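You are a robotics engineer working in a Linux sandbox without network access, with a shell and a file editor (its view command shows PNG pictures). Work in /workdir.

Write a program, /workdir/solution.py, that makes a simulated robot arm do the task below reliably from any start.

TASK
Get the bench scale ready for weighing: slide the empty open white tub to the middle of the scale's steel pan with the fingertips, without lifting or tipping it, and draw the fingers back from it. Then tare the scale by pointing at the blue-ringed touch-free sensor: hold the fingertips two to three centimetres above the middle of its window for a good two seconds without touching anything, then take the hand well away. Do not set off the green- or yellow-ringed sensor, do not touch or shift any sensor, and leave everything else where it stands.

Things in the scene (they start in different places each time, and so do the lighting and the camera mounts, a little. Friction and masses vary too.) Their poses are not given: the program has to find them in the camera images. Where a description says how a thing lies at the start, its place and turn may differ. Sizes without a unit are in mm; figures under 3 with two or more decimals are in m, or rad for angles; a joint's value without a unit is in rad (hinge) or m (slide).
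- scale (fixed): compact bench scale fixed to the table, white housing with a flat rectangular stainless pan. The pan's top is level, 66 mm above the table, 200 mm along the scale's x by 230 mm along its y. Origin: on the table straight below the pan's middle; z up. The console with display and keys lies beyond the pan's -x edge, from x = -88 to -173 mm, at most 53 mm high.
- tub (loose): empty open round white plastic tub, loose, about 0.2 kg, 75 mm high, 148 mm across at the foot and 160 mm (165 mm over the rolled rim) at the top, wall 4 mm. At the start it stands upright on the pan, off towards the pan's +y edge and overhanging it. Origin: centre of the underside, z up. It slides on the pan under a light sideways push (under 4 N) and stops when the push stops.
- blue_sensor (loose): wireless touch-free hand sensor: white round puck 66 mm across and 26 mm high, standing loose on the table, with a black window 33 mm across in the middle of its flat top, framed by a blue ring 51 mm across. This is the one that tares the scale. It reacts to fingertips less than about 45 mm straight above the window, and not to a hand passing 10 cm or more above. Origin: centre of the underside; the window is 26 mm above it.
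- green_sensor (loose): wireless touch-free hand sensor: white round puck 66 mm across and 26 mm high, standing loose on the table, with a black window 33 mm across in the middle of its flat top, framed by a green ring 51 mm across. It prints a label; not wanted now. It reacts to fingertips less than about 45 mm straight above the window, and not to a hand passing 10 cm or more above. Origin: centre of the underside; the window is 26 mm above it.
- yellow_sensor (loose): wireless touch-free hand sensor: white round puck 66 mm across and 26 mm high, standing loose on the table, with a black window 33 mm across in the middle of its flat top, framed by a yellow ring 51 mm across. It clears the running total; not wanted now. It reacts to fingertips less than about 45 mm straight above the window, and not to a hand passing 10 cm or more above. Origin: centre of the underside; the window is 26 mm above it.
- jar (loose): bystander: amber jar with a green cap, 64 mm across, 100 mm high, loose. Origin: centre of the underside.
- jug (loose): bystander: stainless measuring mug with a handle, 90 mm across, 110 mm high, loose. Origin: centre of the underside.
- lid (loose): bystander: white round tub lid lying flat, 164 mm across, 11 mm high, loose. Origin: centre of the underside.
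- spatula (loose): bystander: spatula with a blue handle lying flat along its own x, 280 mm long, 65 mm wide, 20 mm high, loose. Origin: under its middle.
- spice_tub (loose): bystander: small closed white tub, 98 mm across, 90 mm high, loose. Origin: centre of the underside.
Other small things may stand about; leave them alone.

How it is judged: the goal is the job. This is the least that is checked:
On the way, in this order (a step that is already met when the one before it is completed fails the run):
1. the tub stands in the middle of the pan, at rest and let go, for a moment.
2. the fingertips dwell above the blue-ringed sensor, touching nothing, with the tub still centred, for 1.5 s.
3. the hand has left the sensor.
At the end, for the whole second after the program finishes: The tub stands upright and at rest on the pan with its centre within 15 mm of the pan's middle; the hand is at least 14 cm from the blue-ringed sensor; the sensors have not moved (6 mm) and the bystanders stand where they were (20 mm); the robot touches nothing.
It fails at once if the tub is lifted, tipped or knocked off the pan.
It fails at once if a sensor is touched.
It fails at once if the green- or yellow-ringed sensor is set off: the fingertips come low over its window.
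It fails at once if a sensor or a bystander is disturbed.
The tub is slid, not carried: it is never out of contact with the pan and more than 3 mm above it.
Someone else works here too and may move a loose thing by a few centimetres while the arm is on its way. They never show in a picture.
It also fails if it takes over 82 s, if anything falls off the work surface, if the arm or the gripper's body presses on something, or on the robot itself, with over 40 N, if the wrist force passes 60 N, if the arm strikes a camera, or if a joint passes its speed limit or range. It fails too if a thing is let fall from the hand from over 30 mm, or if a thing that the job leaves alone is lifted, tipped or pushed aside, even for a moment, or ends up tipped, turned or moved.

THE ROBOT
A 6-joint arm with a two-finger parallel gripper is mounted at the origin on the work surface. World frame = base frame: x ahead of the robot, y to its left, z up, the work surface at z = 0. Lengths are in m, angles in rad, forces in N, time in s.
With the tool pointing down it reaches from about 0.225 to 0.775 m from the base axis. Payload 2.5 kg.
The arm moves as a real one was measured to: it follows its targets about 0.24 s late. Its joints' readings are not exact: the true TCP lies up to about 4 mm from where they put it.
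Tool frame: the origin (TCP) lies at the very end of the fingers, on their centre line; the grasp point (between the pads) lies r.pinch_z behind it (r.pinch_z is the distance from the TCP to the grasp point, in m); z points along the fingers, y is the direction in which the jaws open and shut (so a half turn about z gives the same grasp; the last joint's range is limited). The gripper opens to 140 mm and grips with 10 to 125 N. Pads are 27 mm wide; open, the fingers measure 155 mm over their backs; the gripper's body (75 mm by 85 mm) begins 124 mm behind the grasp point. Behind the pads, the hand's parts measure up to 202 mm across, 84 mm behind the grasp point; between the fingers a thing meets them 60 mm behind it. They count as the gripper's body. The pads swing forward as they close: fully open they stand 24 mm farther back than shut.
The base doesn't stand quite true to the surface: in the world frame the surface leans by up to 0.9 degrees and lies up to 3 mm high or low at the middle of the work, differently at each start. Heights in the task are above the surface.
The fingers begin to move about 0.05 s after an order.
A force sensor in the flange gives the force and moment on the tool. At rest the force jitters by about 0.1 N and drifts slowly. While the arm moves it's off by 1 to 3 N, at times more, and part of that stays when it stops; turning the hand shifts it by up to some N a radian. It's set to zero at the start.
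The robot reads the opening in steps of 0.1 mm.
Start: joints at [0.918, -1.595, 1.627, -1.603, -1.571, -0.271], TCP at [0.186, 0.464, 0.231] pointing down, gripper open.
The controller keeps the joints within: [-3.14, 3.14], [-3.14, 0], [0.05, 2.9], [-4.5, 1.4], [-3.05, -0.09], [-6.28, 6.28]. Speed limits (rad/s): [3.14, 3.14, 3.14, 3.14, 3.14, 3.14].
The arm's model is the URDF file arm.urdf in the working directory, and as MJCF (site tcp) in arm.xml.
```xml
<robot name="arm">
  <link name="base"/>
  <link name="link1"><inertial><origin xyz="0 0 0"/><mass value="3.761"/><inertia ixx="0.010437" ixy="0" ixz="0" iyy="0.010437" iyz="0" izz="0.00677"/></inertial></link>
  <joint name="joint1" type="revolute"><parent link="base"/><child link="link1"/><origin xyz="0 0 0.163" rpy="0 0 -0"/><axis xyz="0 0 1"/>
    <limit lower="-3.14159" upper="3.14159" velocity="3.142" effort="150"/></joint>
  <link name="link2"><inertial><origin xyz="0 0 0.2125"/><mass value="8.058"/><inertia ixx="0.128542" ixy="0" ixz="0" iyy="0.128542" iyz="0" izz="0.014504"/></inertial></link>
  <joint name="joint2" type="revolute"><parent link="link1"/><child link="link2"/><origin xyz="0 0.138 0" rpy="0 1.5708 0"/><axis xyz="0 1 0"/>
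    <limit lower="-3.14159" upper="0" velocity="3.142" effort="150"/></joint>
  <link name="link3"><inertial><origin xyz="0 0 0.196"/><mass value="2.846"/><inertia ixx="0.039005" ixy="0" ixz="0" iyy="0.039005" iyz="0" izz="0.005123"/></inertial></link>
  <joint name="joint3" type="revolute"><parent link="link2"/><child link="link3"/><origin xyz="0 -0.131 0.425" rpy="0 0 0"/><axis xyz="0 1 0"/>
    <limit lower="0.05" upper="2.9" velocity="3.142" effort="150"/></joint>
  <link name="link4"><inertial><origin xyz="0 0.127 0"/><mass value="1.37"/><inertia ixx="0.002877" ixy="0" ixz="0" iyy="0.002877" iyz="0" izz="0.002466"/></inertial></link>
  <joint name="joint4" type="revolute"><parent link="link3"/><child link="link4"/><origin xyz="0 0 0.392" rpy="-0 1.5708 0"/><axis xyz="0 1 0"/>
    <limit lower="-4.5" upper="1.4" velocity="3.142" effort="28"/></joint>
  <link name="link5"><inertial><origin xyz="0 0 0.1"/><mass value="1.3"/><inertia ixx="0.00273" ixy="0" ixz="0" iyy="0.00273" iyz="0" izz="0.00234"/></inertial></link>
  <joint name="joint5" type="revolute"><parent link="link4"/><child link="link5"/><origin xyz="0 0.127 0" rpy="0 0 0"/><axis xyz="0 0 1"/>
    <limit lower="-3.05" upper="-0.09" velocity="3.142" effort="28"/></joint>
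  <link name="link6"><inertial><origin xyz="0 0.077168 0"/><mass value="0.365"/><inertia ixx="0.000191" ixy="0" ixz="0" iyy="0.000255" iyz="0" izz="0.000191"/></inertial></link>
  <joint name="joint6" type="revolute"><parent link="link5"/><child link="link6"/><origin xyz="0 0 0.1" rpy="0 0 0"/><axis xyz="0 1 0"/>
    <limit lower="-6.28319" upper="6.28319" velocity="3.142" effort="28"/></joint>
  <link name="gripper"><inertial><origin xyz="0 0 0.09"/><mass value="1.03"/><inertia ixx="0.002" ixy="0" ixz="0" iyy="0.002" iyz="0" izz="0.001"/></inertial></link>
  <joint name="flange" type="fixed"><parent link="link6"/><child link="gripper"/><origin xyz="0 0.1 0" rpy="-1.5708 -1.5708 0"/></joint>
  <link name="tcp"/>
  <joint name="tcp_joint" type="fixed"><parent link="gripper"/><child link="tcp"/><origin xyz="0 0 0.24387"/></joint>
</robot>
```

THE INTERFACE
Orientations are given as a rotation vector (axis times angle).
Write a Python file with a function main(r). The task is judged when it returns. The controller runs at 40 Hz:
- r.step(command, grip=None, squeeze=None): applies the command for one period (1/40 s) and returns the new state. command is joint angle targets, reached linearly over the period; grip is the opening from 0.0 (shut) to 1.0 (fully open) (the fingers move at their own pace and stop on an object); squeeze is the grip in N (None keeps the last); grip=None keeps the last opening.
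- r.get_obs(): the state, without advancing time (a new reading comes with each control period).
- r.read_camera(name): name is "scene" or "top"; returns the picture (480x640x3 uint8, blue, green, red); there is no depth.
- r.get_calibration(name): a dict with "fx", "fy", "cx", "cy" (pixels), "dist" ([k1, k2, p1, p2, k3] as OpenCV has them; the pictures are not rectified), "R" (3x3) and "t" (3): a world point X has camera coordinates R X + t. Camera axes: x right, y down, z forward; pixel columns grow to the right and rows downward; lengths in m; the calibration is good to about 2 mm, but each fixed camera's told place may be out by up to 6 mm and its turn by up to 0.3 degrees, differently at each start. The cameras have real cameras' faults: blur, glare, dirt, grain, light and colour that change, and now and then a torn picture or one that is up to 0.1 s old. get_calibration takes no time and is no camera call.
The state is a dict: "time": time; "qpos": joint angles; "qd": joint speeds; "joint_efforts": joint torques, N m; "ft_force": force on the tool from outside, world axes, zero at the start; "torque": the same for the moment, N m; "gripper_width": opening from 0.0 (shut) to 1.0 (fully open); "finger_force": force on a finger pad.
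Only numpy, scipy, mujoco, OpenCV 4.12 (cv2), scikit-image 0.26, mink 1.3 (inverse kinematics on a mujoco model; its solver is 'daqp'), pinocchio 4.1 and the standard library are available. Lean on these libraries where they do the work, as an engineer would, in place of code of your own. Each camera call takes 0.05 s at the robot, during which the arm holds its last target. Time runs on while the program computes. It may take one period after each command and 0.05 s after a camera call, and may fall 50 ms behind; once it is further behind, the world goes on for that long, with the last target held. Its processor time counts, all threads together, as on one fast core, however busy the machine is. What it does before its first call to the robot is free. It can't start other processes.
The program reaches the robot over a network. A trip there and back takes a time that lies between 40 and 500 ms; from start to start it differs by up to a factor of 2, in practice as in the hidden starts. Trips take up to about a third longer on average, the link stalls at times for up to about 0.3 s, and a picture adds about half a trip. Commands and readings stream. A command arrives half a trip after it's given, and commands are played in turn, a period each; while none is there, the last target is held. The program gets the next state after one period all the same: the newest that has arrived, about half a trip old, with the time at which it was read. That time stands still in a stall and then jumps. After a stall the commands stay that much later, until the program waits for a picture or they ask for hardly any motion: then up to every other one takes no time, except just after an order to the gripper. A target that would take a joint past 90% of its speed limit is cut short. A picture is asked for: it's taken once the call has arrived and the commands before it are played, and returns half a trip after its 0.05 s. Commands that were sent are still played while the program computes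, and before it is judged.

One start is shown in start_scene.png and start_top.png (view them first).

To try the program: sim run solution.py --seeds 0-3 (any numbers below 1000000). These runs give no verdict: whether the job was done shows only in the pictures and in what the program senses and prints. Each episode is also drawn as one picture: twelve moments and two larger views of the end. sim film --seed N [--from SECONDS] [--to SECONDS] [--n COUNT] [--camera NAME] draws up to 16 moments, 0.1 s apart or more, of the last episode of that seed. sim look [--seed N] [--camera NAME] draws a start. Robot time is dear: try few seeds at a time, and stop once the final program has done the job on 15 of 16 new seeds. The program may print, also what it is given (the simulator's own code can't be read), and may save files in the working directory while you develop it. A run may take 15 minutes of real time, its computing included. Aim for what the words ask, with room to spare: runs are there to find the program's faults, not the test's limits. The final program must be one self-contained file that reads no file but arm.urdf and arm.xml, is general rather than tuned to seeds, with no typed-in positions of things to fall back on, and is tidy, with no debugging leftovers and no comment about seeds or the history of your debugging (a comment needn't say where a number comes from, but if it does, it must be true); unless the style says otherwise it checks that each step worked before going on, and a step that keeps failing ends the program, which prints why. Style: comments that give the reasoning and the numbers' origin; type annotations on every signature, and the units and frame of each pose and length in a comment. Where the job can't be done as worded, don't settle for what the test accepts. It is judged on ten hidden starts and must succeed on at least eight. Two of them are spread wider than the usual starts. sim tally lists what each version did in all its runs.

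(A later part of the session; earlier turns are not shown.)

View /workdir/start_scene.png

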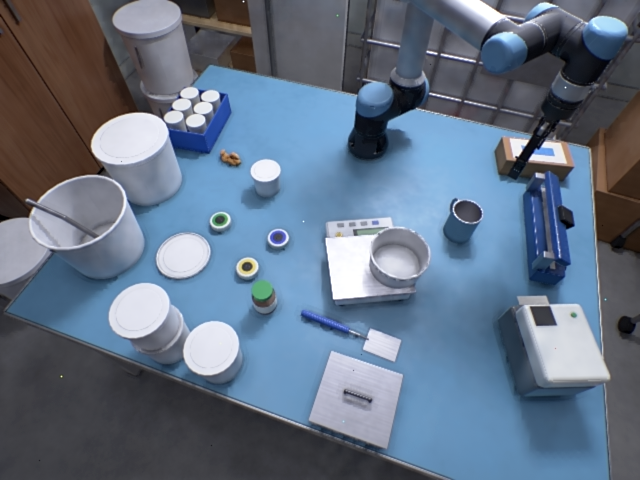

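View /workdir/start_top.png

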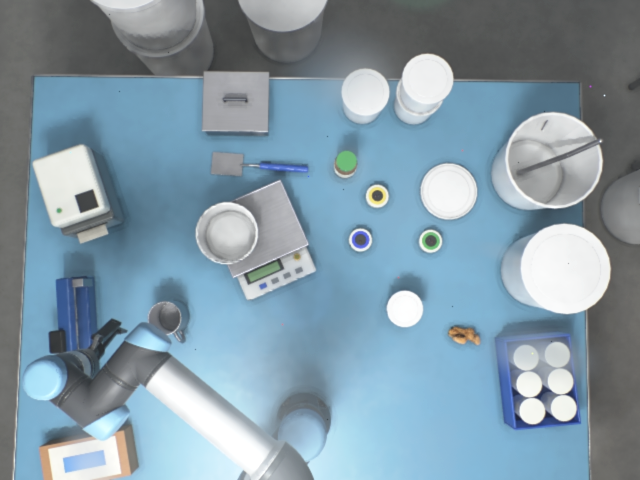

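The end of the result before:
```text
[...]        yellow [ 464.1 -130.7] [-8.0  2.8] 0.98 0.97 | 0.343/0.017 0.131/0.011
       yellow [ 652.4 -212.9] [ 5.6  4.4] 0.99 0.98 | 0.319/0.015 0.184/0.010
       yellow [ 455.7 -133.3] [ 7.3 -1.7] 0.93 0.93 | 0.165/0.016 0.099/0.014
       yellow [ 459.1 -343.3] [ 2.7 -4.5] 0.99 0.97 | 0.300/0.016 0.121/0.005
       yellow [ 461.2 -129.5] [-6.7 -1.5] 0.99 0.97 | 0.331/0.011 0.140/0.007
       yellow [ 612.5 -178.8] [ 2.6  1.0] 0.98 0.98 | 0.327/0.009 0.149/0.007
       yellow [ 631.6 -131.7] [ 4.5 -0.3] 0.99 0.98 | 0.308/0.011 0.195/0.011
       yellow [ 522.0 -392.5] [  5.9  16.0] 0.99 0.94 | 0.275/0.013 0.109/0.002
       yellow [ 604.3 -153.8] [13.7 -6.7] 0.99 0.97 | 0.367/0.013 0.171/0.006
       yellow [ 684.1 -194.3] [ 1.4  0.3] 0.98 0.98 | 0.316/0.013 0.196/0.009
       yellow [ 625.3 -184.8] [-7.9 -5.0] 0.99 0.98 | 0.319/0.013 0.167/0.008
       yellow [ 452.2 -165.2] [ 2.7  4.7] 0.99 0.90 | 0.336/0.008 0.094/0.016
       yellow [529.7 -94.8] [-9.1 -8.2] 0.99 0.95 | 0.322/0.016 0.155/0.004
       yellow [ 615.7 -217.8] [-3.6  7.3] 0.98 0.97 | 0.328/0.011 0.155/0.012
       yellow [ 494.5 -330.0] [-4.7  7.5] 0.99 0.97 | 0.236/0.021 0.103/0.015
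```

```bash
cd /workdir; cat > dev/zoom.py <<'E'
import pickle,cv2,numpy as np,sys
T=[];
for s in map(int,sys.argv[1:]):
    d=pickle.load(open(f'dev/s{s}.pkl','rb'))
    a=np.median(d['top'],0).astype(np.uint8)[100:340,300:640]
    b=np.median(d['scene'],0).astype(np.uint8)[100:340,0:340]
    T.append(cv2.resize(np.vstack([a,b]),None,fx=1.5,fy=1.5,interpolation=cv2.INTER_CUBIC))
cv2.imwrite('dev/z.png',np.vstack([np.hstack(T[:4]),np.hstack(T[4:])]))
E
python dev/zoom.py 8 11 16 18 19 20 21 22
```

View /workdir/dev/z.png

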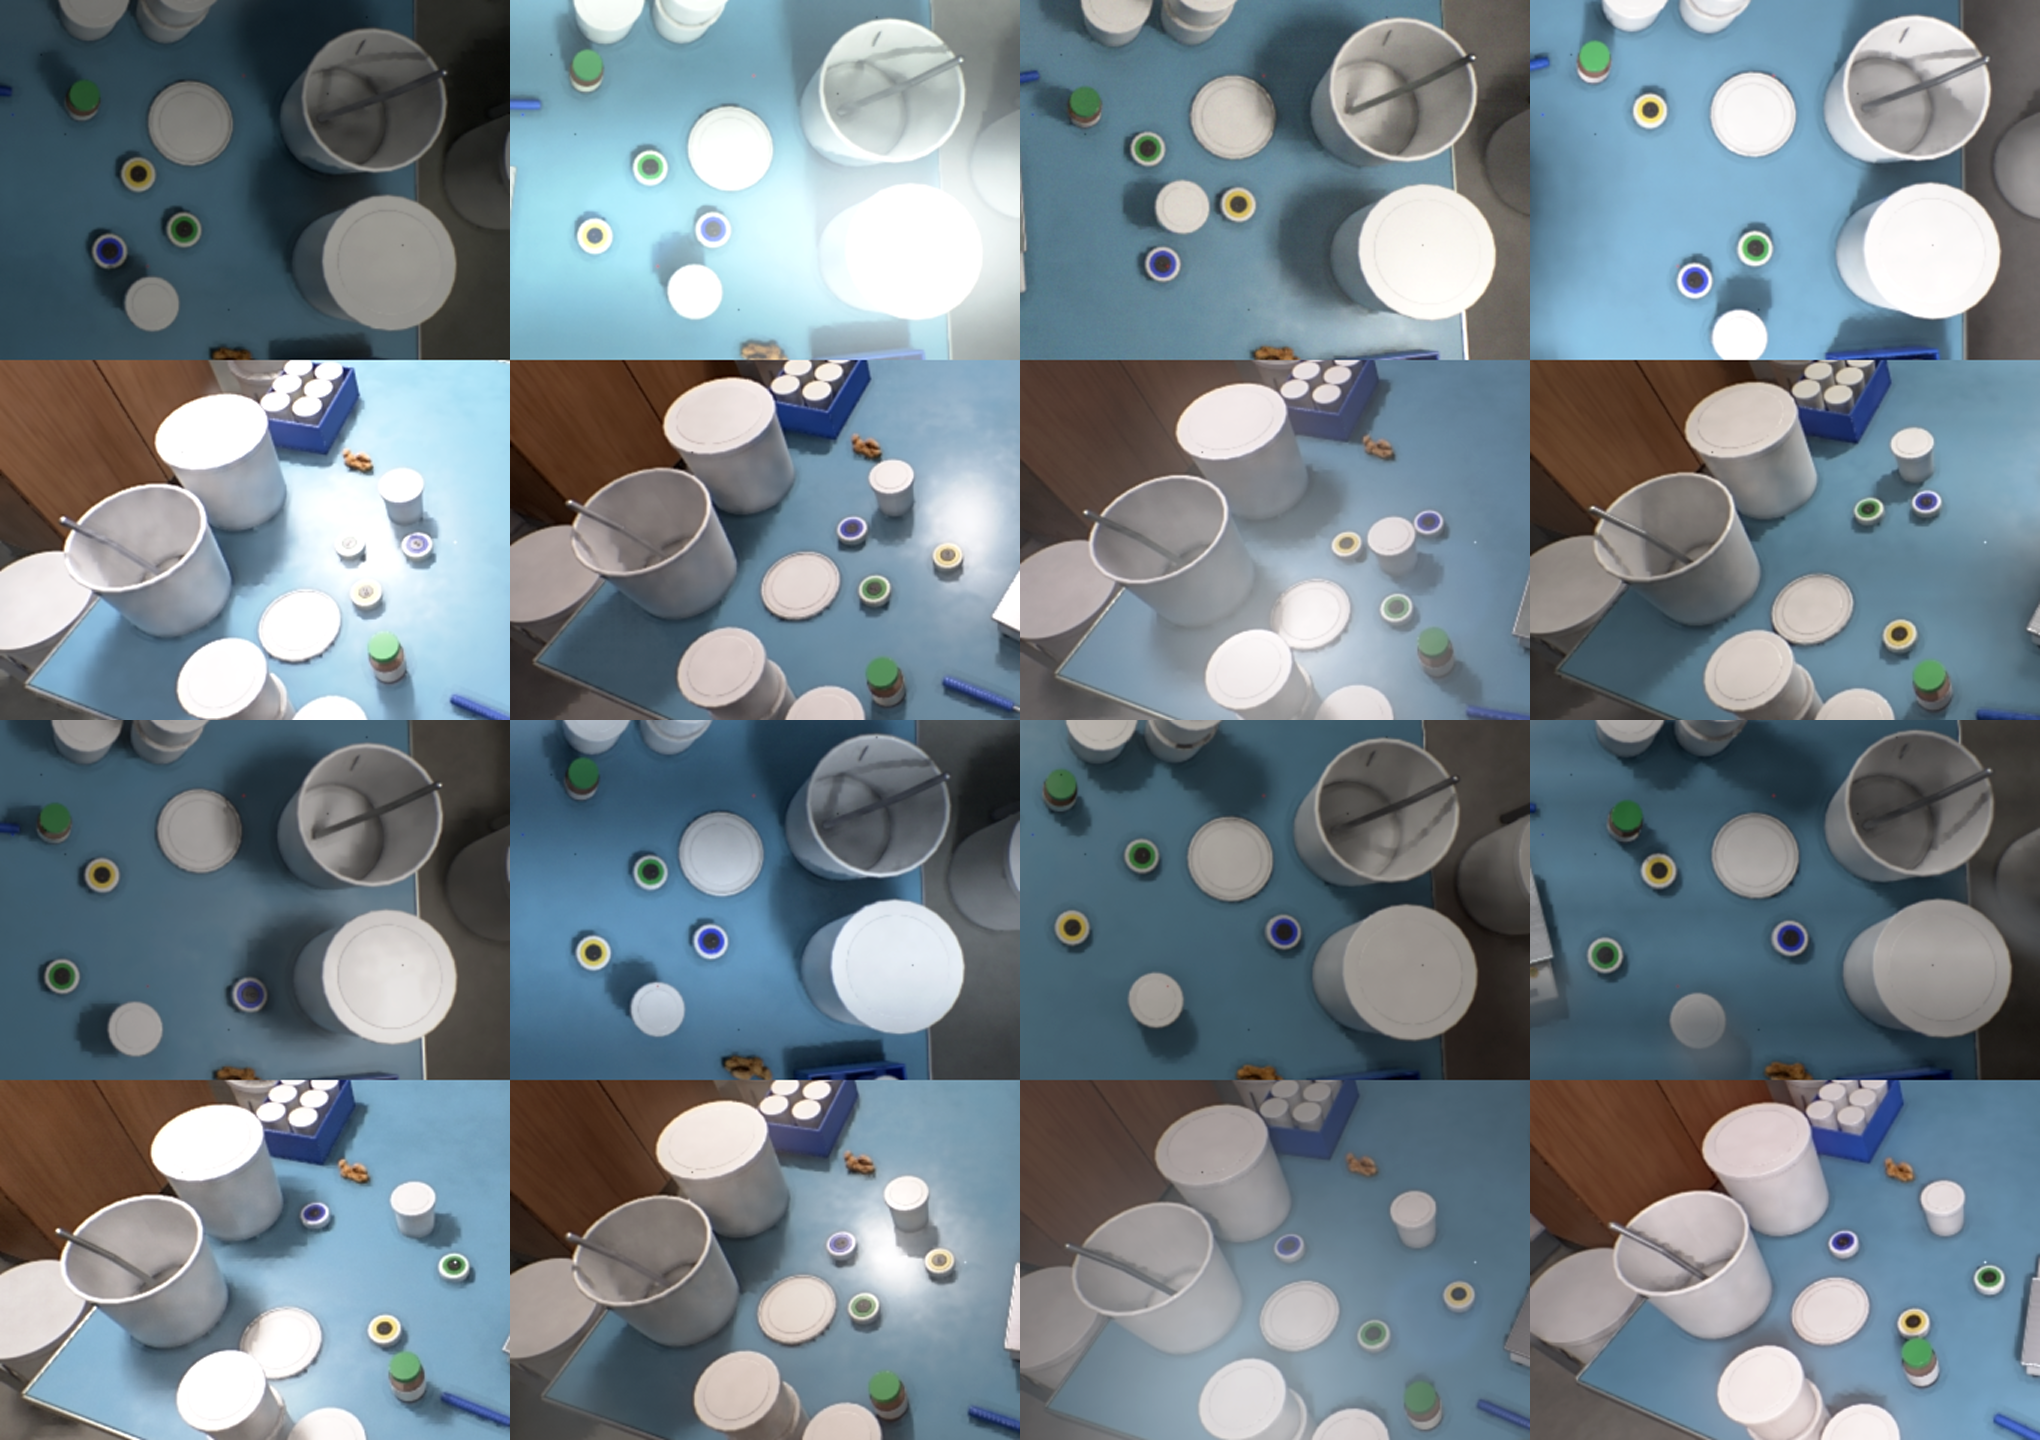

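```bash
cd /workdir; cat > dev/arm.py <<'E'


# ---- Arm ----
PERIOD = 1 / 40  # s


@dataclass
class Pose:
    """A pose of the TCP in the world frame, as the joint readings give it."""

    position: Array  # m
    rotation: Rotation


class Arm:
    """Straight-line moves of the TCP, streamed as joint targets."""

    def __init__(self, robot: Any) -> None:
        self.robot = robot
        self.state = robot.get_obs()
        model = mujoco.MjModel.from_xml_path("arm.xml")
        self.commanded = mink.Configuration(model, np.array(self.state["qpos"]))
        self.measured = mink.Configuration(model)
        self.task = mink.FrameTask("tcp", "site", position_cost=1.0, orientation_cost=0.3)
        self.limits = [mink.ConfigurationLimit(model)]
        self.grip = 1.0  # opening, 0 (shut) to 1
        start = self.commanded.get_transform_frame_to_world("tcp", "site")
        self.pose = Pose(start.translation(), Rotation.from_matrix(start.rotation().as_matrix()))

    def tcp(self) -> Array:
        """World position (m) of the TCP in the newest reading."""
        self.measured.update(np.array(self.state["qpos"]))
        return self.measured.get_transform_frame_to_world("tcp", "site").translation()

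    def command(self, pose: Pose) -> None:
        """Send one period's joint targets for `pose`, which must lie close to the last one."""
        self.task.set_target(mink.SE3.from_rotation_and_translation(
            mink.SO3.from_matrix(pose.rotation.as_matrix()), pose.position))
        for _ in range(2):  # Newton steps; two are plenty from the neighbouring pose
            velocity = mink.solve_ik(self.commanded, [self.task], PERIOD, "daqp", 1e-6, limits=self.limits)
            self.commanded.integrate_inplace(velocity, PERIOD)
        if np.linalg.norm(self.task.compute_error(self.commanded)[:3]) > 0.002:
            raise Failure(f"the arm cannot reach {pose.position.round(3)}")
        self.pose = pose
        self.state = self.robot.step(self.commanded.q, grip=self.grip)

    def move(self, goal: Pose, speed: float) -> None:
        start = self.pose
        angle = (goal.rotation * start.rotation.inv()).magnitude()
        duration = max(np.linalg.norm(goal.position - start.position) / speed, angle / 0.9, 0.4)
        turn = Slerp([0, 1], Rotation.concatenate([start.rotation, goal.rotation]))
        for u in np.linspace(0, 1, int(duration / PERIOD) + 1)[1:]:
            share = u * u * (3 - 2 * u)
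            self.command(Pose(start.position + share * (goal.position - start.position), turn(share)))

    def facing(self, heading: float, lean: float = 0.0) -> Rotation:
        options = [Rotation.from_euler("ZYX", [heading, -lean, np.pi]) * Rotation.from_euler("z", spin) for spin in (0, np.pi)]
        return min(options, key=lambda option: (option * self.pose.rotation.inv()).magnitude())
E
cat dev/vis.py dev/arm.py > dev/e1.py; cat >> dev/e1.py <<'E'
import pickle,time
def main(r):
    a=Arm(r); L=[]; P={c+'_cal':r.get_calibration(c) for c in('top','scene')}
    cmd=a.command
    def c2(p):
        cmd(p); L.append([a.state['time'],*p.position,*a.tcp(),*a.state['ft_force'],a.state['gripper_width']])
    a.command=c2
    def hold(n):
        for i in range(n): a.command(a.pose)
    def snap(n):
        P[n]={c:r.read_camera(c) for c in('top','scene')}; P[n]['pose']=(a.pose.position,a.pose.rotation.as_matrix())
    a.grip=80/140
    a.move(Pose(np.array([.55,.27,.21]),a.facing(-np.pi/2,np.radians(22))),.3); hold(30); snap('a')
    print(a.pose.rotation.as_matrix())
    a.grip=0
    a.move(Pose(np.array([.3,-.02,.21]),a.facing(0)),.3)
    a.move(Pose(np.array([.3,-.02,.015]),a.facing(0)),.15); hold(30); snap('b'); hold(4)
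    f0=a.state['ft_force'].copy()
    for i in range(400):
        a.command(Pose(a.pose.position-[0,0,.003*PERIOD],a.pose.rotation))
        if a.state['ft_force'][2]-f0[2]>4 or a.pose.position[2]<-.014: break
    print('trig',a.state['time'])
    z=a.tcp()[2]
    a.move(Pose(a.pose.position+[0,0,.01],a.pose.rotation),.05); hold(20)
    P['L']=np.array(L); pickle.dump(P,open('/workdir/dev/e1.pkl','wb'))
E
sim run dev/e1.py --seeds 0; python - <<'E'
import pickle,numpy as np,cv2
P=pickle.load(open('dev/e1.pkl','rb'));L=P['L'];np.set_printoptions(precision=2,suppress=True,linewidth=150)
L[:,1:7]*=1000
print(L[:-60:6]);print(L[-60:])
cv2.imwrite('dev/z.png',cv2.resize(np.vstack([np.hstack([P[k][c] for c in('top','scene')]) for k in 'ab']),None,fx=1.5,fy=1.5))
E
```

View /workdir/dev/z.png

```text
seed 0: ran (13.91 s)
  peaks (forces smoothed over 0.04 s; joint_speed as a share of its limit): {'wrist_N': 40.57, 'joint_speed': 0.29}
  printed:
    [[-2.42861287e-17  1.00000000e+00 -1.38777878e-16]
     [ 9.27183855e-01 -2.42861287e-17 -3.74606593e-01]
     [-3.74606593e-01 -1.38777878e-16 -9.27183855e-01]]
    trig 11.5667
seed 0 drawn, picture: /workdir/pics/film_27_0.png
1 run
[[  0.   186.65 463.82 231.17 186.29 464.01 231.19   0.     0.     0.     1.  ]
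 [  0.11 202.47 455.38 230.25 186.29 464.01 231.19  -0.07   0.13   0.01   1.  ]
 [  0.26 237.65 436.61 228.2  187.54 463.3  231.14  -0.88   0.64  -0.36   0.78]
 [  0.41 286.52 410.55 225.35 199.01 457.35 230.45  -2.17   0.29   0.33   0.57]
 [  0.56 343.42 380.19 222.04 226.61 443.31 228.93  -2.2    1.53  -1.19   0.57]
 [  0.71 402.68 348.58 218.58 268.79 421.84 226.53  -3.12  -0.14  -0.03   0.57]
 [  0.86 458.63 318.74 215.32 320.95 394.92 223.62  -0.87  -1.53  -1.09   0.57]
 [  1.01 505.61 293.68 212.59 377.73 365.05 220.46  -0.84   0.59  -1.95   0.57]
 [  1.16 537.96 276.42 210.7  433.56 335.1  217.29  -1.2    0.07  -1.88   0.57]
 [  1.31 550.   270.   210.   482.83 308.16 214.33  -3.66   0.07  -2.86   0.57]
 [  1.46 550.   270.   210.   519.89 287.45 211.9   -1.65  -1.08  -3.3    0.57]
 [  1.61 550.   270.   210.   539.91 275.91 210.46  -2.03   0.13  -2.3    0.57]
 [  1.76 550.   270.   210.   546.99 271.75 210.08  -2.65  -0.5   -3.17   0.57]
 [  1.91 550.   270.   210.   549.14 270.5  210.01  -2.7   -0.7   -2.8    0.57]
 [  2.06 550.   270.   210.   549.76 270.14 210.    -2.77  -0.31  -2.85   0.57]
 [  2.72 544.95 264.14 210.   550.   270.   210.    -2.94  -0.16  -2.96   0.57]
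 [  2.87 530.99 247.95 210.   549.71 269.71 209.97  -2.81  -0.35  -2.86   0.38]
 [  3.02 509.94 223.53 210.   545.89 265.26 209.88  -2.67  -1.03  -1.97   0.11]
 [  3.17 483.61 192.99 210.   535.41 252.78 210.02  -2.16   0.28  -3.32   0.  ]
 [  3.32 453.82 158.43 210.   518.07 231.91 210.4    0.09  -1.44  -2.64   0.  ]
 [  3.47 422.36 121.94 210.   494.9  204.02 210.94  -0.04   0.23  -2.26   0.  ]
 [  3.62 391.05  85.62 210.   467.38 171.07 211.5    0.67  -0.5   -3.36   0.  ]
 [  3.77 361.71  51.58 210.   437.18 135.24 211.97   2.7   -1.48  -1.02   0.  ]
 [  3.92 336.13  21.92 210.   406.09  98.81 212.23   3.99  -1.55  -2.51   0.  ]
 [  4.07 316.14  -1.27 210.   375.99  64.1  212.18   4.32  -3.54   0.85   0.  ]
 [  4.22 303.54 -15.89 210.   348.89  33.32 211.84   5.14  -5.14   0.44   0.  ]
 [  4.37 300.   -20.   209.79 326.68   8.54 211.3    4.07  -4.55  -0.96   0.  ]
 [  4.52 300.   -20.   200.35 311.21  -8.36 210.74   5.17  -5.57  -0.7    0.  ]
 [  4.67 300.   -20.   179.53 303.72 -16.42 209.59   5.4   -6.3   -0.16   0.  ]
 [  4.82 300.   -20.   150.92 301.23 -19.05 202.59   5.63  -5.69   0.4    0.  ]
 [  4.97 300.   -20.   118.12 300.65 -19.91 186.35   5.87  -5.63   1.13   0.  ]
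 [  5.12 300.   -20.    84.72 300.71 -20.28 161.79   4.72  -5.53   0.1    0.  ]
 [  5.27 300.   -20.    54.32 300.96 -20.52 131.71   6.41  -6.81   0.37   0.  ]
 [  5.42 300.   -20.    30.5  301.16 -20.66  99.44   5.21  -4.95  -1.04   0.  ]
 [  5.57 300.   -20.    16.87 301.13 -20.66  68.58   5.11  -6.27   0.62   0.  ]
 [  5.72 300.   -20.    15.   300.84 -20.49  42.76   6.12  -6.53   0.23   0.  ]
 [  5.87 300.   -20.    15.   300.34 -20.2   25.59   5.96  -6.11  -0.32   0.  ]
 [  6.02 300.   -20.    15.   300.08 -20.05  18.27   5.6   -5.21   0.02   0.  ]
 [  6.17 300.   -20.    15.   300.01 -20.01  15.95   5.4   -5.39   0.17   0.  ]
 [  6.32 300.   -20.    15.   300.01 -20.01  15.29   5.72  -5.6    0.     0.  ]
 [  6.99 300.   -20.    15.   300.   -20.    15.     5.97  -5.33   0.14   0.  ]
 [  7.14 300.   -20.    14.62 300.   -20.    15.     5.85  -5.47   0.18   0.  ]
 [  7.29 300.   -20.    14.17 300.01 -20.    14.98   5.65  -5.22  -0.06   0.  ]
 [  7.44 300.   -20.    13.72 300.01 -20.    14.74   5.64  -5.41  -0.02   0.  ]
 [  7.59 300.   -20.    13.27 300.01 -20.    14.35   5.89  -5.44   0.04   0.  ]
 [  7.74 300.   -20.    12.82 300.   -20.    13.92   5.88  -5.28   0.13   0.  ]
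 [  7.89 300.   -20.    12.37 300.   -20.    13.48   6.11  -5.34   0.17   0.  ]
 [  8.04 300.   -20.    11.92 300.   -20.    13.03   5.79  -5.25   0.06   0.  ]
 [  8.19 300.   -20.    11.47 300.   -20.    12.58   5.97  -5.26   0.36   0.  ]
 [  8.34 300.   -20.    11.02 300.   -20.    12.13   5.65  -5.45   0.63   0.  ]
 [  8.49 300.   -20.    10.57 300.   -20.    11.68   5.9   -5.52   0.26   0.  ]
 [  8.64 300.   -20.    10.12 300.   -20.    11.23   5.6   -5.72   0.2    0.  ]
 [  8.79 300.   -20.     9.67 300.   -20.    10.78   5.93  -5.51   0.21   0.  ]
 [  8.94 300.   -20.     9.22 300.   -20.    10.33   5.75  -5.62   0.17   0.  ]
 [  9.09 300.   -20.     8.77 300.   -20.     9.88   5.37  -5.61   0.41   0.  ]
 [  9.24 300.   -20.     8.32 300.   -20.     9.43   5.51  -5.58   0.26   0.  ]
 [  9.39 300.   -20.     7.87 300.   -20.     8.98   5.46  -5.45   0.36   0.  ]
 [  9.54 300.   -20.     7.42 300.   -20.     8.53   5.76  -5.6    0.04   0.  ]
 [  9.69 300.   -20.     6.97 300.   -20.     8.08   5.78  -5.6    0.24   0.  ]
 [  9.84 300.   -20.     6.52 300.   -20.     7.63   5.7   -5.87   0.47   0.  ]
 [  9.99 300.   -20.     6.07 300.   -20.     7.18   5.51  -5.67   0.35   0.  ]
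 [ 10.14 300.   -20.     5.62 300.   -20.     6.73   5.55  -5.52   0.34   0.  ]
 [ 10.29 300.   -20.     5.17 300.01 -20.     6.28   5.69  -5.96   0.39   0.  ]
 [ 10.44 300.   -20.     4.72 300.   -20.     5.83   5.61  -5.46   0.48   0.  ]
 [ 10.59 300.   -20.     4.27 300.   -20.     5.38   5.83  -5.54   0.47   0.  ]
 [ 10.74 300.   -20.     3.82 300.   -20.     4.93   5.79  -5.82   0.47   0.  ]
 [ 10.89 300.   -20.     3.37 300.   -19.99   4.48   5.69  -5.69   0.67   0.  ]]
[[ 10.99 300.   -20.     3.07 300.   -19.99   4.18   5.56  -5.4    0.22   0.  ]
 [ 11.02 300.   -20.     3.   300.   -20.     4.1    5.77  -5.63   0.26   0.  ]
 [ 11.04 300.   -20.     2.92 300.01 -20.     4.03   5.65  -5.57   0.37   0.  ]
 [ 11.07 300.   -20.     2.85 300.   -20.     3.96   5.77  -5.44   0.2    0.  ]
 [ 11.09 300.   -20.     2.77 300.   -20.     3.88   5.7   -5.55   0.33   0.  ]
 [ 11.12 300.   -20.     2.7  300.   -20.     3.81   5.41  -5.75   0.19   0.  ]
 [ 11.14 300.   -20.     2.62 300.   -20.     3.73   5.31  -5.74   0.39   0.  ]
 [ 11.17 300.   -20.     2.55 300.   -20.     3.65   5.29  -5.54   0.24   0.  ]
 [ 11.19 300.   -20.     2.47 300.   -20.01   3.58   5.45  -5.48   0.18   0.  ]
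 [ 11.22 300.   -20.     2.4  300.   -20.     3.5    5.32  -5.39  -0.26   0.  ]
 [ 11.24 300.   -20.     2.32 300.   -20.     3.43   5.62  -5.53  -0.01   0.  ]
 [ 11.27 300.   -20.     2.25 300.   -20.     3.36   5.49  -5.57   0.24   0.  ]
 [ 11.29 300.   -20.     2.17 300.   -20.     3.28   5.37  -5.7    0.04   0.  ]
 [ 11.32 300.   -20.     2.1  300.   -20.     3.2    5.31  -5.79   0.03   0.  ]
 [ 11.34 300.   -20.     2.02 300.   -20.     3.13   5.48  -5.45   0.     0.  ]
 [ 11.37 300.   -20.     1.95 300.   -20.     3.06   5.29  -5.63   0.18   0.  ]
 [ 11.39 300.   -20.     1.87 300.   -20.     2.98   5.45  -5.68   0.3    0.  ]
 [ 11.42 300.   -20.     1.8  300.   -20.     2.9    5.43  -5.92   0.03   0.  ]
 [ 11.44 300.   -20.     1.72 300.   -20.     2.83   5.49  -5.74  -0.09   0.  ]
 [ 11.47 300.   -20.     1.65 300.   -20.     2.75   5.36  -5.59  -0.1    0.  ]
 [ 11.49 300.   -20.     1.57 300.   -20.01   2.68   5.4   -5.53   0.01   0.  ]
 [ 11.52 300.   -20.     1.5  300.   -20.     2.61   5.46  -5.57   0.08   0.  ]
 [ 11.54 300.   -20.     1.42 300.   -20.     2.53   5.45  -5.61   0.38   0.  ]
 [ 11.57 300.   -20.     1.35 300.02 -20.01   2.48   3.5   -4.4    6.46   0.  ]
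 [ 11.59 300.   -20.     1.46 300.03 -20.03   2.46   1.69  -3.5   10.96   0.  ]
 [ 11.62 300.   -20.     1.78 300.05 -20.04   2.45   0.07  -2.87  14.35   0.  ]
 [ 11.64 300.   -20.     2.27 300.06 -20.05   2.43  -1.49  -2.27  18.37   0.  ]
 [ 11.67 300.   -20.     2.91 300.07 -20.05   2.41  -2.89  -1.63  21.82   0.  ]
 [ 11.69 300.   -20.     3.67 300.08 -20.07   2.4   -4.45  -0.73  25.53   0.  ]
 [ 11.72 300.   -20.     4.51 300.09 -20.08   2.38  -5.87   0.01  29.02   0.  ]
 [ 11.74 300.   -20.     5.42 300.11 -20.1    2.37  -7.23   0.63  32.63   0.  ]
 [ 11.77 300.   -20.     6.35 300.11 -20.1    2.36  -8.72   1.3   36.2    0.  ]
 [ 11.79 300.   -20.     7.28 300.12 -20.12   2.35  -9.64   1.96  38.42   0.  ]
 [ 11.82 300.   -20.     8.19 300.13 -20.12   2.35  -9.89   1.95  38.79   0.  ]
 [ 11.84 300.   -20.     9.03 300.13 -20.11   2.37  -8.96   1.4   35.74   0.  ]
 [ 11.87 300.   -20.     9.79 300.1  -20.08   2.39  -6.57   0.16  28.85   0.  ]
 [ 11.89 300.   -20.    10.43 300.06 -20.05   2.44  -1.8   -1.92  17.34   0.  ]
 [ 11.92 300.   -20.    10.92 300.03 -20.02   2.51   3.06  -4.56   4.36   0.  ]
 [ 11.94 300.   -20.    11.24 300.01 -19.99   2.65   6.    -5.49  -0.19   0.  ]
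 [ 11.97 300.   -20.    11.35 300.   -19.99   2.94   5.75  -5.52  -0.38   0.  ]
 [ 11.99 300.   -20.    11.35 299.99 -19.98   3.34   5.8   -5.52  -0.24   0.  ]
 [ 12.02 300.   -20.    11.35 299.98 -19.98   3.84   5.68  -5.9   -0.64   0.  ]
 [ 12.04 300.   -20.    11.35 299.98 -19.98   4.42   5.55  -5.73  -0.38   0.  ]
 [ 12.07 300.   -20.    11.35 299.98 -19.99   5.05   5.94  -5.79  -0.4    0.  ]
 [ 12.09 300.   -20.    11.35 300.   -19.99   5.71   6.07  -5.42  -0.18   0.  ]
 [ 12.12 300.   -20.    11.35 300.   -20.     6.38   5.94  -5.63  -0.04   0.  ]
 [ 12.14 300.   -20.    11.35 300.01 -20.01   7.03   5.91  -5.64  -0.34   0.  ]
 [ 12.17 300.   -20.    11.35 300.03 -20.02   7.67   5.65  -5.65  -0.43   0.  ]
 [ 12.19 300.   -20.    11.35 300.05 -20.02   8.24   5.7   -5.71  -0.24   0.  ]
 [ 12.22 300.   -20.    11.35 300.06 -20.03   8.74   5.57  -5.55   0.     0.  ]
 [ 12.24 300.   -20.    11.35 300.06 -20.03   9.18   5.7   -5.28  -0.22   0.  ]
 [ 12.27 300.   -20.    11.35 300.06 -20.03   9.55   5.35  -5.49  -0.18   0.  ]
 [ 12.29 300.   -20.    11.35 300.06 -20.03   9.87   5.42  -5.33  -0.2    0.  ]
 [ 12.32 300.   -20.    11.35 300.06 -20.03  10.13   5.65  -5.28  -0.3    0.  ]
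 [ 12.34 300.   -20.    11.35 300.05 -20.03  10.35   5.61  -5.28  -0.08   0.  ]
 [ 12.37 300.   -20.    11.35 300.04 -20.02  10.53   5.66  -5.26  -0.21   0.  ]
 [ 12.39 300.   -20.    11.35 300.04 -20.02  10.68   5.49  -5.27  -0.15   0.  ]
 [ 12.42 300.   -20.    11.35 300.03 -20.01  10.8    5.22  -5.23  -0.33   0.  ]
 [ 12.44 300.   -20.    11.35 300.02 -20.01  10.9    5.31  -5.11  -0.07   0.  ]
 [ 12.47 300.   -20.    11.35 300.03 -20.01  10.99   5.44  -5.12  -0.08   0.  ]]
```

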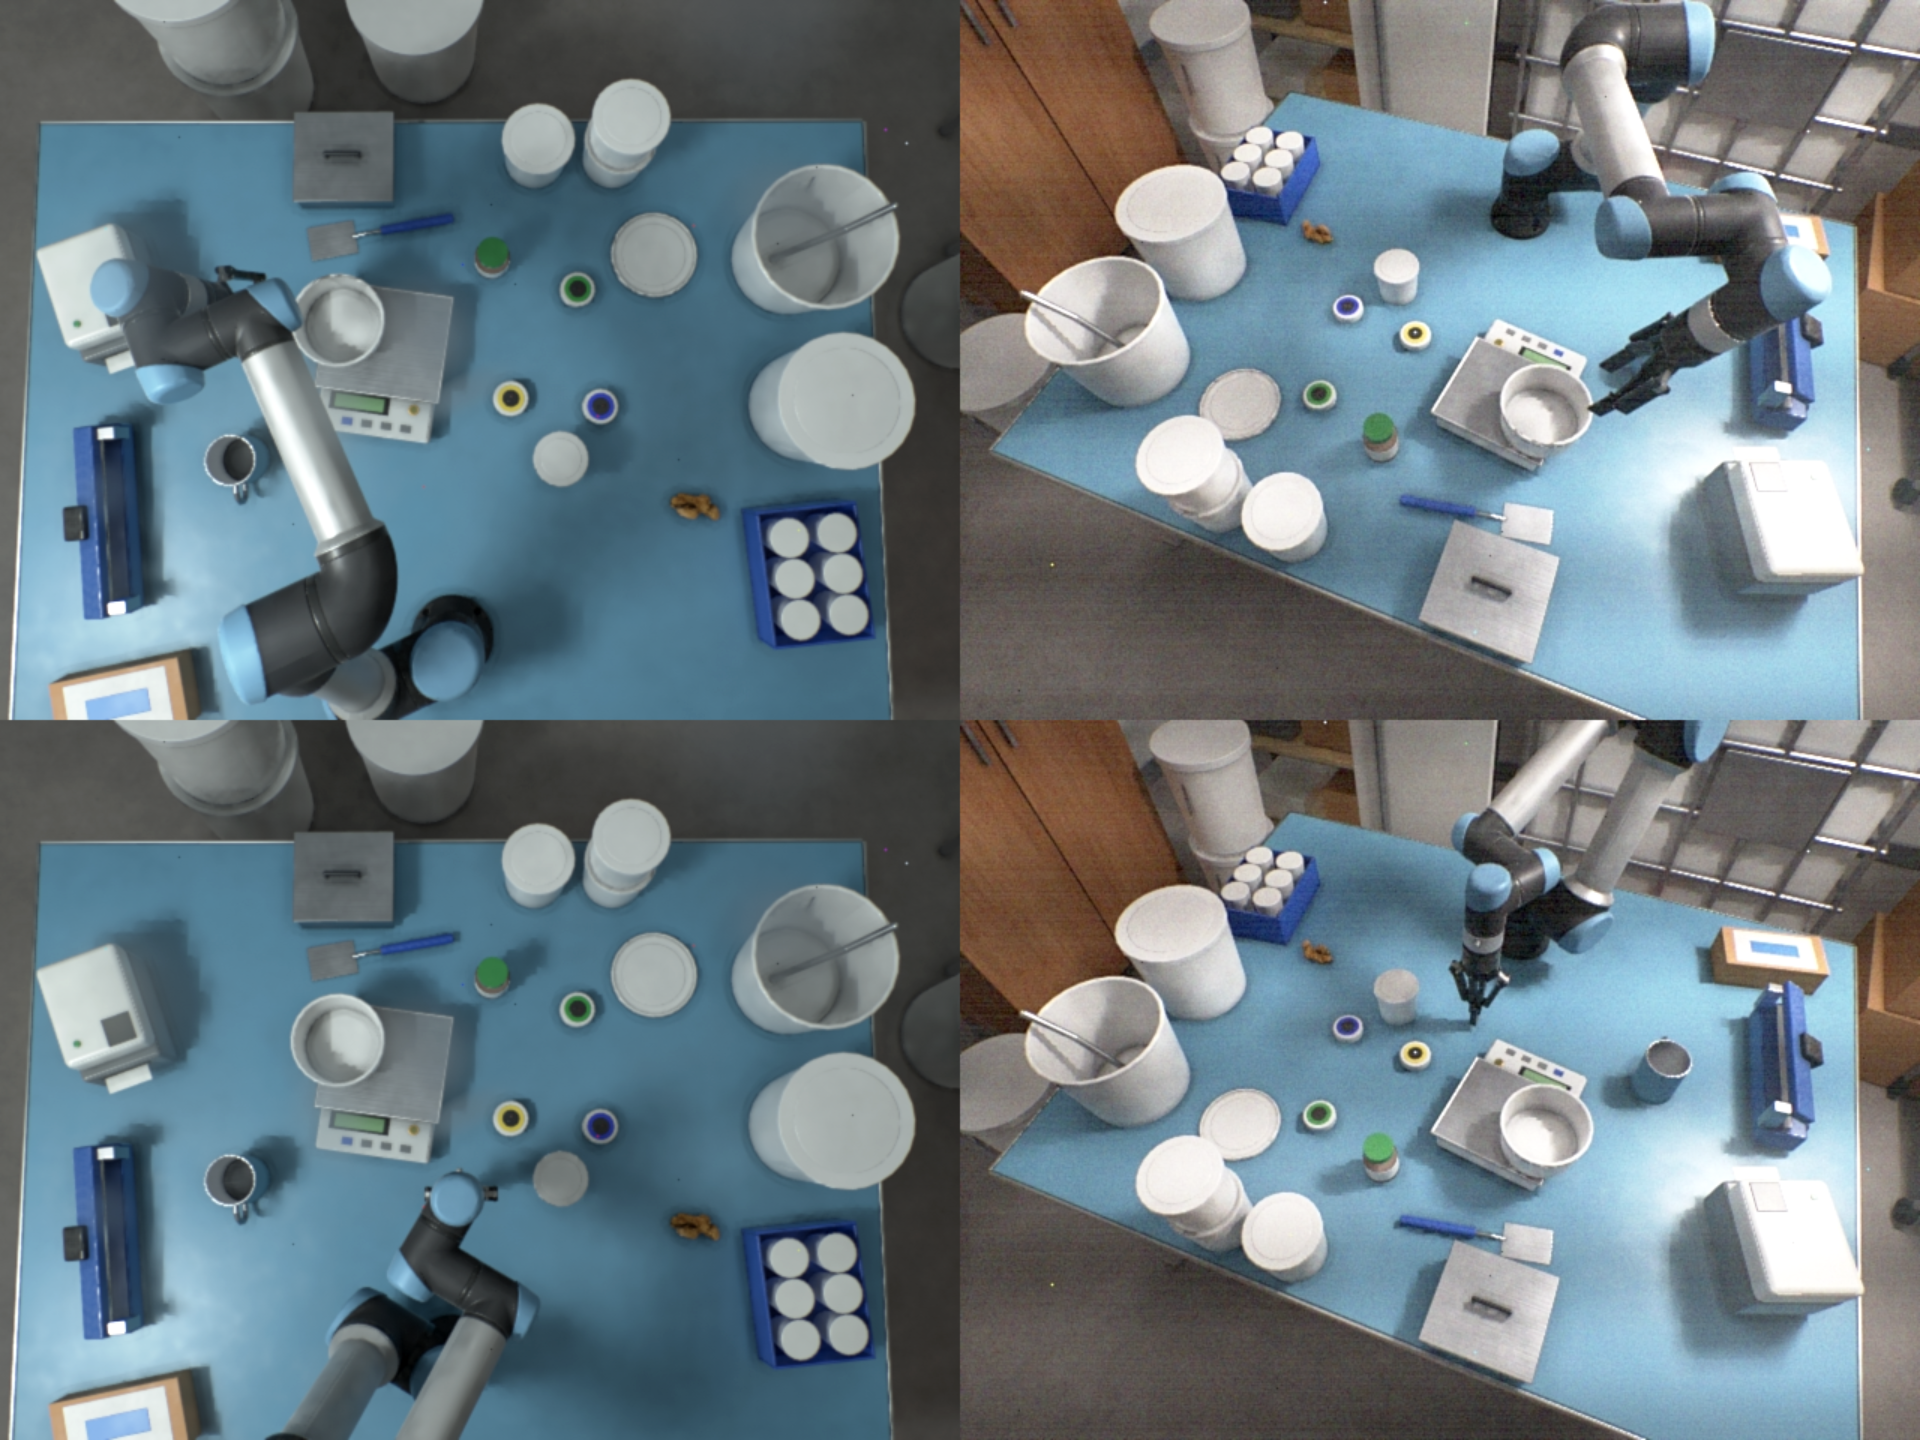

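```bash
cd /workdir; cat > dev/occ.py <<'E'
import mujoco,mink,numpy as np
from scipy.spatial.transform import Rotation
m=mujoco.MjModel.from_xml_path('arm.xml')
def ik(p,R):
    c=mink.Configuration(m,np.array([np.arctan2(p[1],p[0]),-1.595,1.627,-1.603,-1.571,-.27]));t=mink.FrameTask('tcp','site',1,.3,gain=.3)
    R0=Rotation.from_matrix(c.get_transform_frame_to_world('tcp','site').rotation().as_matrix())
    R=min([R,R*Rotation.from_euler('z',np.pi)],key=lambda r:(r*R0.inv()).magnitude())
    t.set_target(mink.SE3.from_rotation_and_translation(mink.SO3.from_matrix(R.as_matrix()),p))
    for i in range(40): c.integrate_inplace(mink.solve_ik(c,[t],1,'daqp',1e-4),1)
    return c
def clear(c,a,b):
    d=c.data;P=lambda n,o:d.body(n).xpos+d.body(n).xmat.reshape(3,3)@o
    caps=[(P('link2',[0,0,0]),P('link2',[0,0,.425]),.06),(P('link3',[0,0,0]),P('link3',[0,0,.392]),.05),(P('link4',[0,-.03,0]),P('link4',[0,.127,0]),.045),(P('link5',[0,0,-.03]),P('link5',[0,0,.1]),.045),(P('link6',[0,-.03,0]),P('gripper',[0,0,.09]),.05)]
    L=a+(b-a)*np.linspace(0,.6,150)[:,None]
    return min(np.linalg.norm(L[:,None]-(u+(v-u)*np.linspace(0,1,20)[:,None])[None],axis=2).min()-r for u,v,r in caps)
top=np.array([.35,-.04,1.73]);sc=np.array([1.09,.17,1.07])
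for lean in (40,50):
  for hd in (-30,-45,-60,-90):
    o=[]
    for s in [(.36,-.28),(.43,-.1),(.4,-.46),(.52,-.5),(.7,-.1),(.69,-.2),(.52,-.25),(.52,.15),(.45,.1)]:
        s=np.array(s);h=np.arctan2(s[1],s[0])+np.radians(hd)
        p=np.array([*(s-.08*np.array([np.cos(h),np.sin(h)])),.2]);c=ik(p,Rotation.from_euler('ZYX',[h,-np.radians(lean),np.pi]))
        S=np.array([*s,.026]);w=c.data.body('link6').xpos
        o.append([clear(c,p,top),clear(c,S,top),clear(c,p,sc),clear(c,S,sc),np.hypot(*w[:2]),c.q[2],-c.q[3]])
    o=np.array(o);print(lean,hd,o.min(0).round(3),o.max(0)[4:].round(2))
E
python dev/occ.py
```

```text
40 -30 [0.015 0.042 0.049 0.137 0.235 1.965 2.385] [0.48 2.48 2.67]
40 -45 [0.019 0.051 0.026 0.096 0.312 1.784 2.247] [0.55 2.33 2.46]
40 -60 [2.600e-02 6.200e-02 1.000e-03 5.300e-02 3.910e-01 1.546e+00 2.010e+00] [0.63 2.14 2.16]
40 -90 [-0.027  0.025 -0.04   0.003  0.534  0.855  1.39 ] [0.78 1.72 1.55]
50 -30 [0.038 0.065 0.057 0.139 0.224 2.089 2.659] [0.46 2.61 2.99]
50 -45 [0.041 0.073 0.034 0.095 0.314 1.885 2.405] [0.54 2.42 2.7 ]
50 -60 [0.047 0.087 0.008 0.047 0.402 1.621 2.036] [0.62 2.18 2.29]
50 -90 [ 0.017  0.059 -0.035 -0.042  0.559  0.814  1.286] [0.8  1.69 1.43]
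```

```bash
cd /workdir; cat dev/vis.py dev/arm.py > dev/e2.py; cat >> dev/e2.py <<'E'
import pickle,time
def main(r):
    a=Arm(r); P={c+'_cal':r.get_calibration(c) for c in('top','scene')}; P['shots']=[]
    def snap():
        for i in range(28): a.command(a.pose)
        S={c:[r.read_camera(c) for i in range(2)] for c in('top','scene')}; S['pose']=(a.pose.position,a.pose.rotation.as_matrix()); P['shots'].append(S)
    a.grip=0
    for p,hd,ln in [((.46,.32),-45,50),((.46,.0),-45,50),((.5,-.28),-45,50),((.5,-.28),-45,0)]:
        a.move(Pose(np.array([*p,.2 if ln else .14]),a.facing(np.arctan2(p[1],p[0])+np.radians(hd),np.radians(ln))),.3); snap()
    pickle.dump(P,open('/workdir/dev/e2_%d.pkl'%abs(P['top_cal']['t'][0]*1e6),'wb'))
E
sim run dev/e2.py --seeds 1,2,4; cat > dev/t2.py <<'E'
import pickle,numpy as np,cv2,glob
rows=[]
for f in sorted(glob.glob('dev/e2_*.pkl')):
  P=pickle.load(open(f,'rb'))
  for c in('top','scene'):
    row=[];k=P[c+'_cal'];K=np.array([[k['fx'],0,k['cx']],[0,k['fy'],k['cy']],[0,0,1]])
    for S in P['shots']:
        p,R=S['pose'];X=np.array([[x,y,z] for z in(0,-.04) for x,y in((-.0135,-.007),(-.0135,.007),(.0135,.007),(.0135,-.007))])@R.T+p
        u=cv2.projectPoints(np.vstack([p,X]),cv2.Rodrigues(k['R'])[0],k['t'],K,k['dist'])[0][:,0]
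        im=cv2.getRectSubPix(np.mean(S[c],0).astype('u1'),(64,44),tuple(u[0]));im=cv2.resize(im,None,fx=7,fy=7,interpolation=cv2.INTER_CUBIC)
        im=(255*(im/255)**.7).astype('u1')
        v=((u[1:]-u[0]+[32,22])*7).astype(np.int32);cv2.polylines(im,[cv2.convexHull(v)],True,(0,0,255));row.append(im)
    rows.append(np.hstack(row))
cv2.imwrite('dev/z.png',np.vstack(rows))
E
python dev/t2.py
```

View /workdir/dev/z.png

```text
seed 1: ran (11.52 s)
  peaks (forces smoothed over 0.04 s; joint_speed as a share of its limit): {'wrist_N': 1.56, 'joint_speed': 0.45}
seed 2: ran (13.0 s)
  peaks (forces smoothed over 0.04 s; joint_speed as a share of its limit): {'wrist_N': 1.58, 'joint_speed': 0.45}
seed 4: ran (11.89 s)
  peaks (forces smoothed over 0.04 s; joint_speed as a share of its limit): {'wrist_N': 1.68, 'joint_speed': 0.45}
seed 1 drawn, picture: /workdir/pics/film_30_1.png
seed 2 drawn, picture: /workdir/pics/film_30_2.png
seed 4 drawn, picture: /workdir/pics/film_30_4.png
3 run
```

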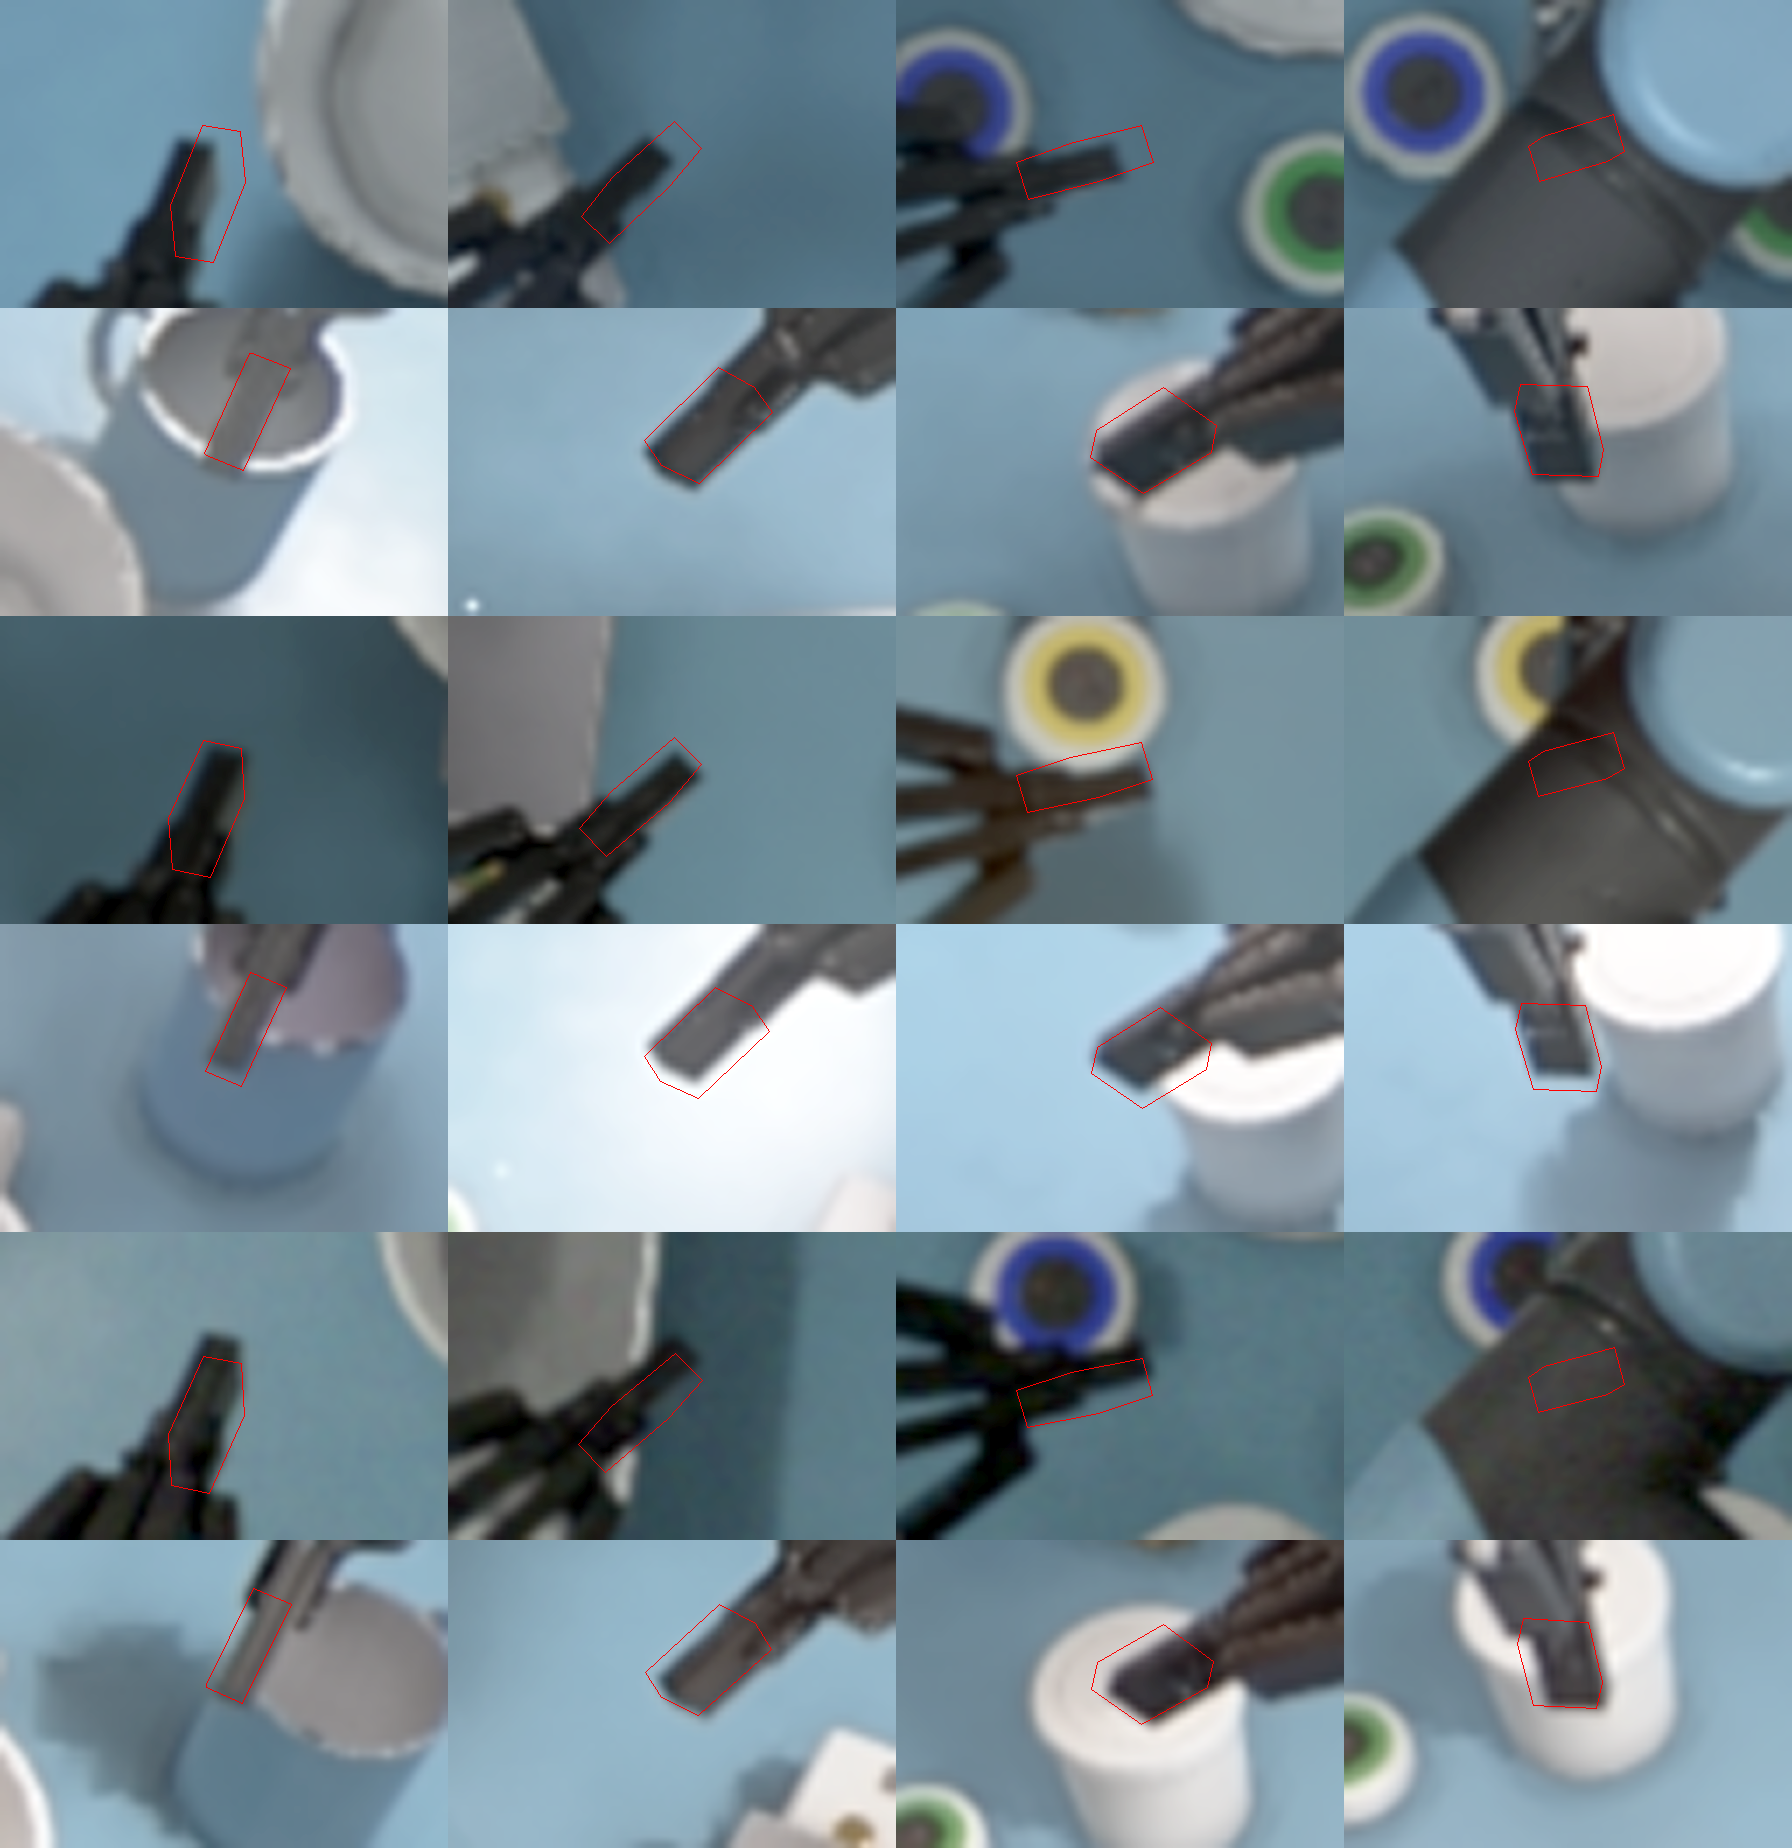

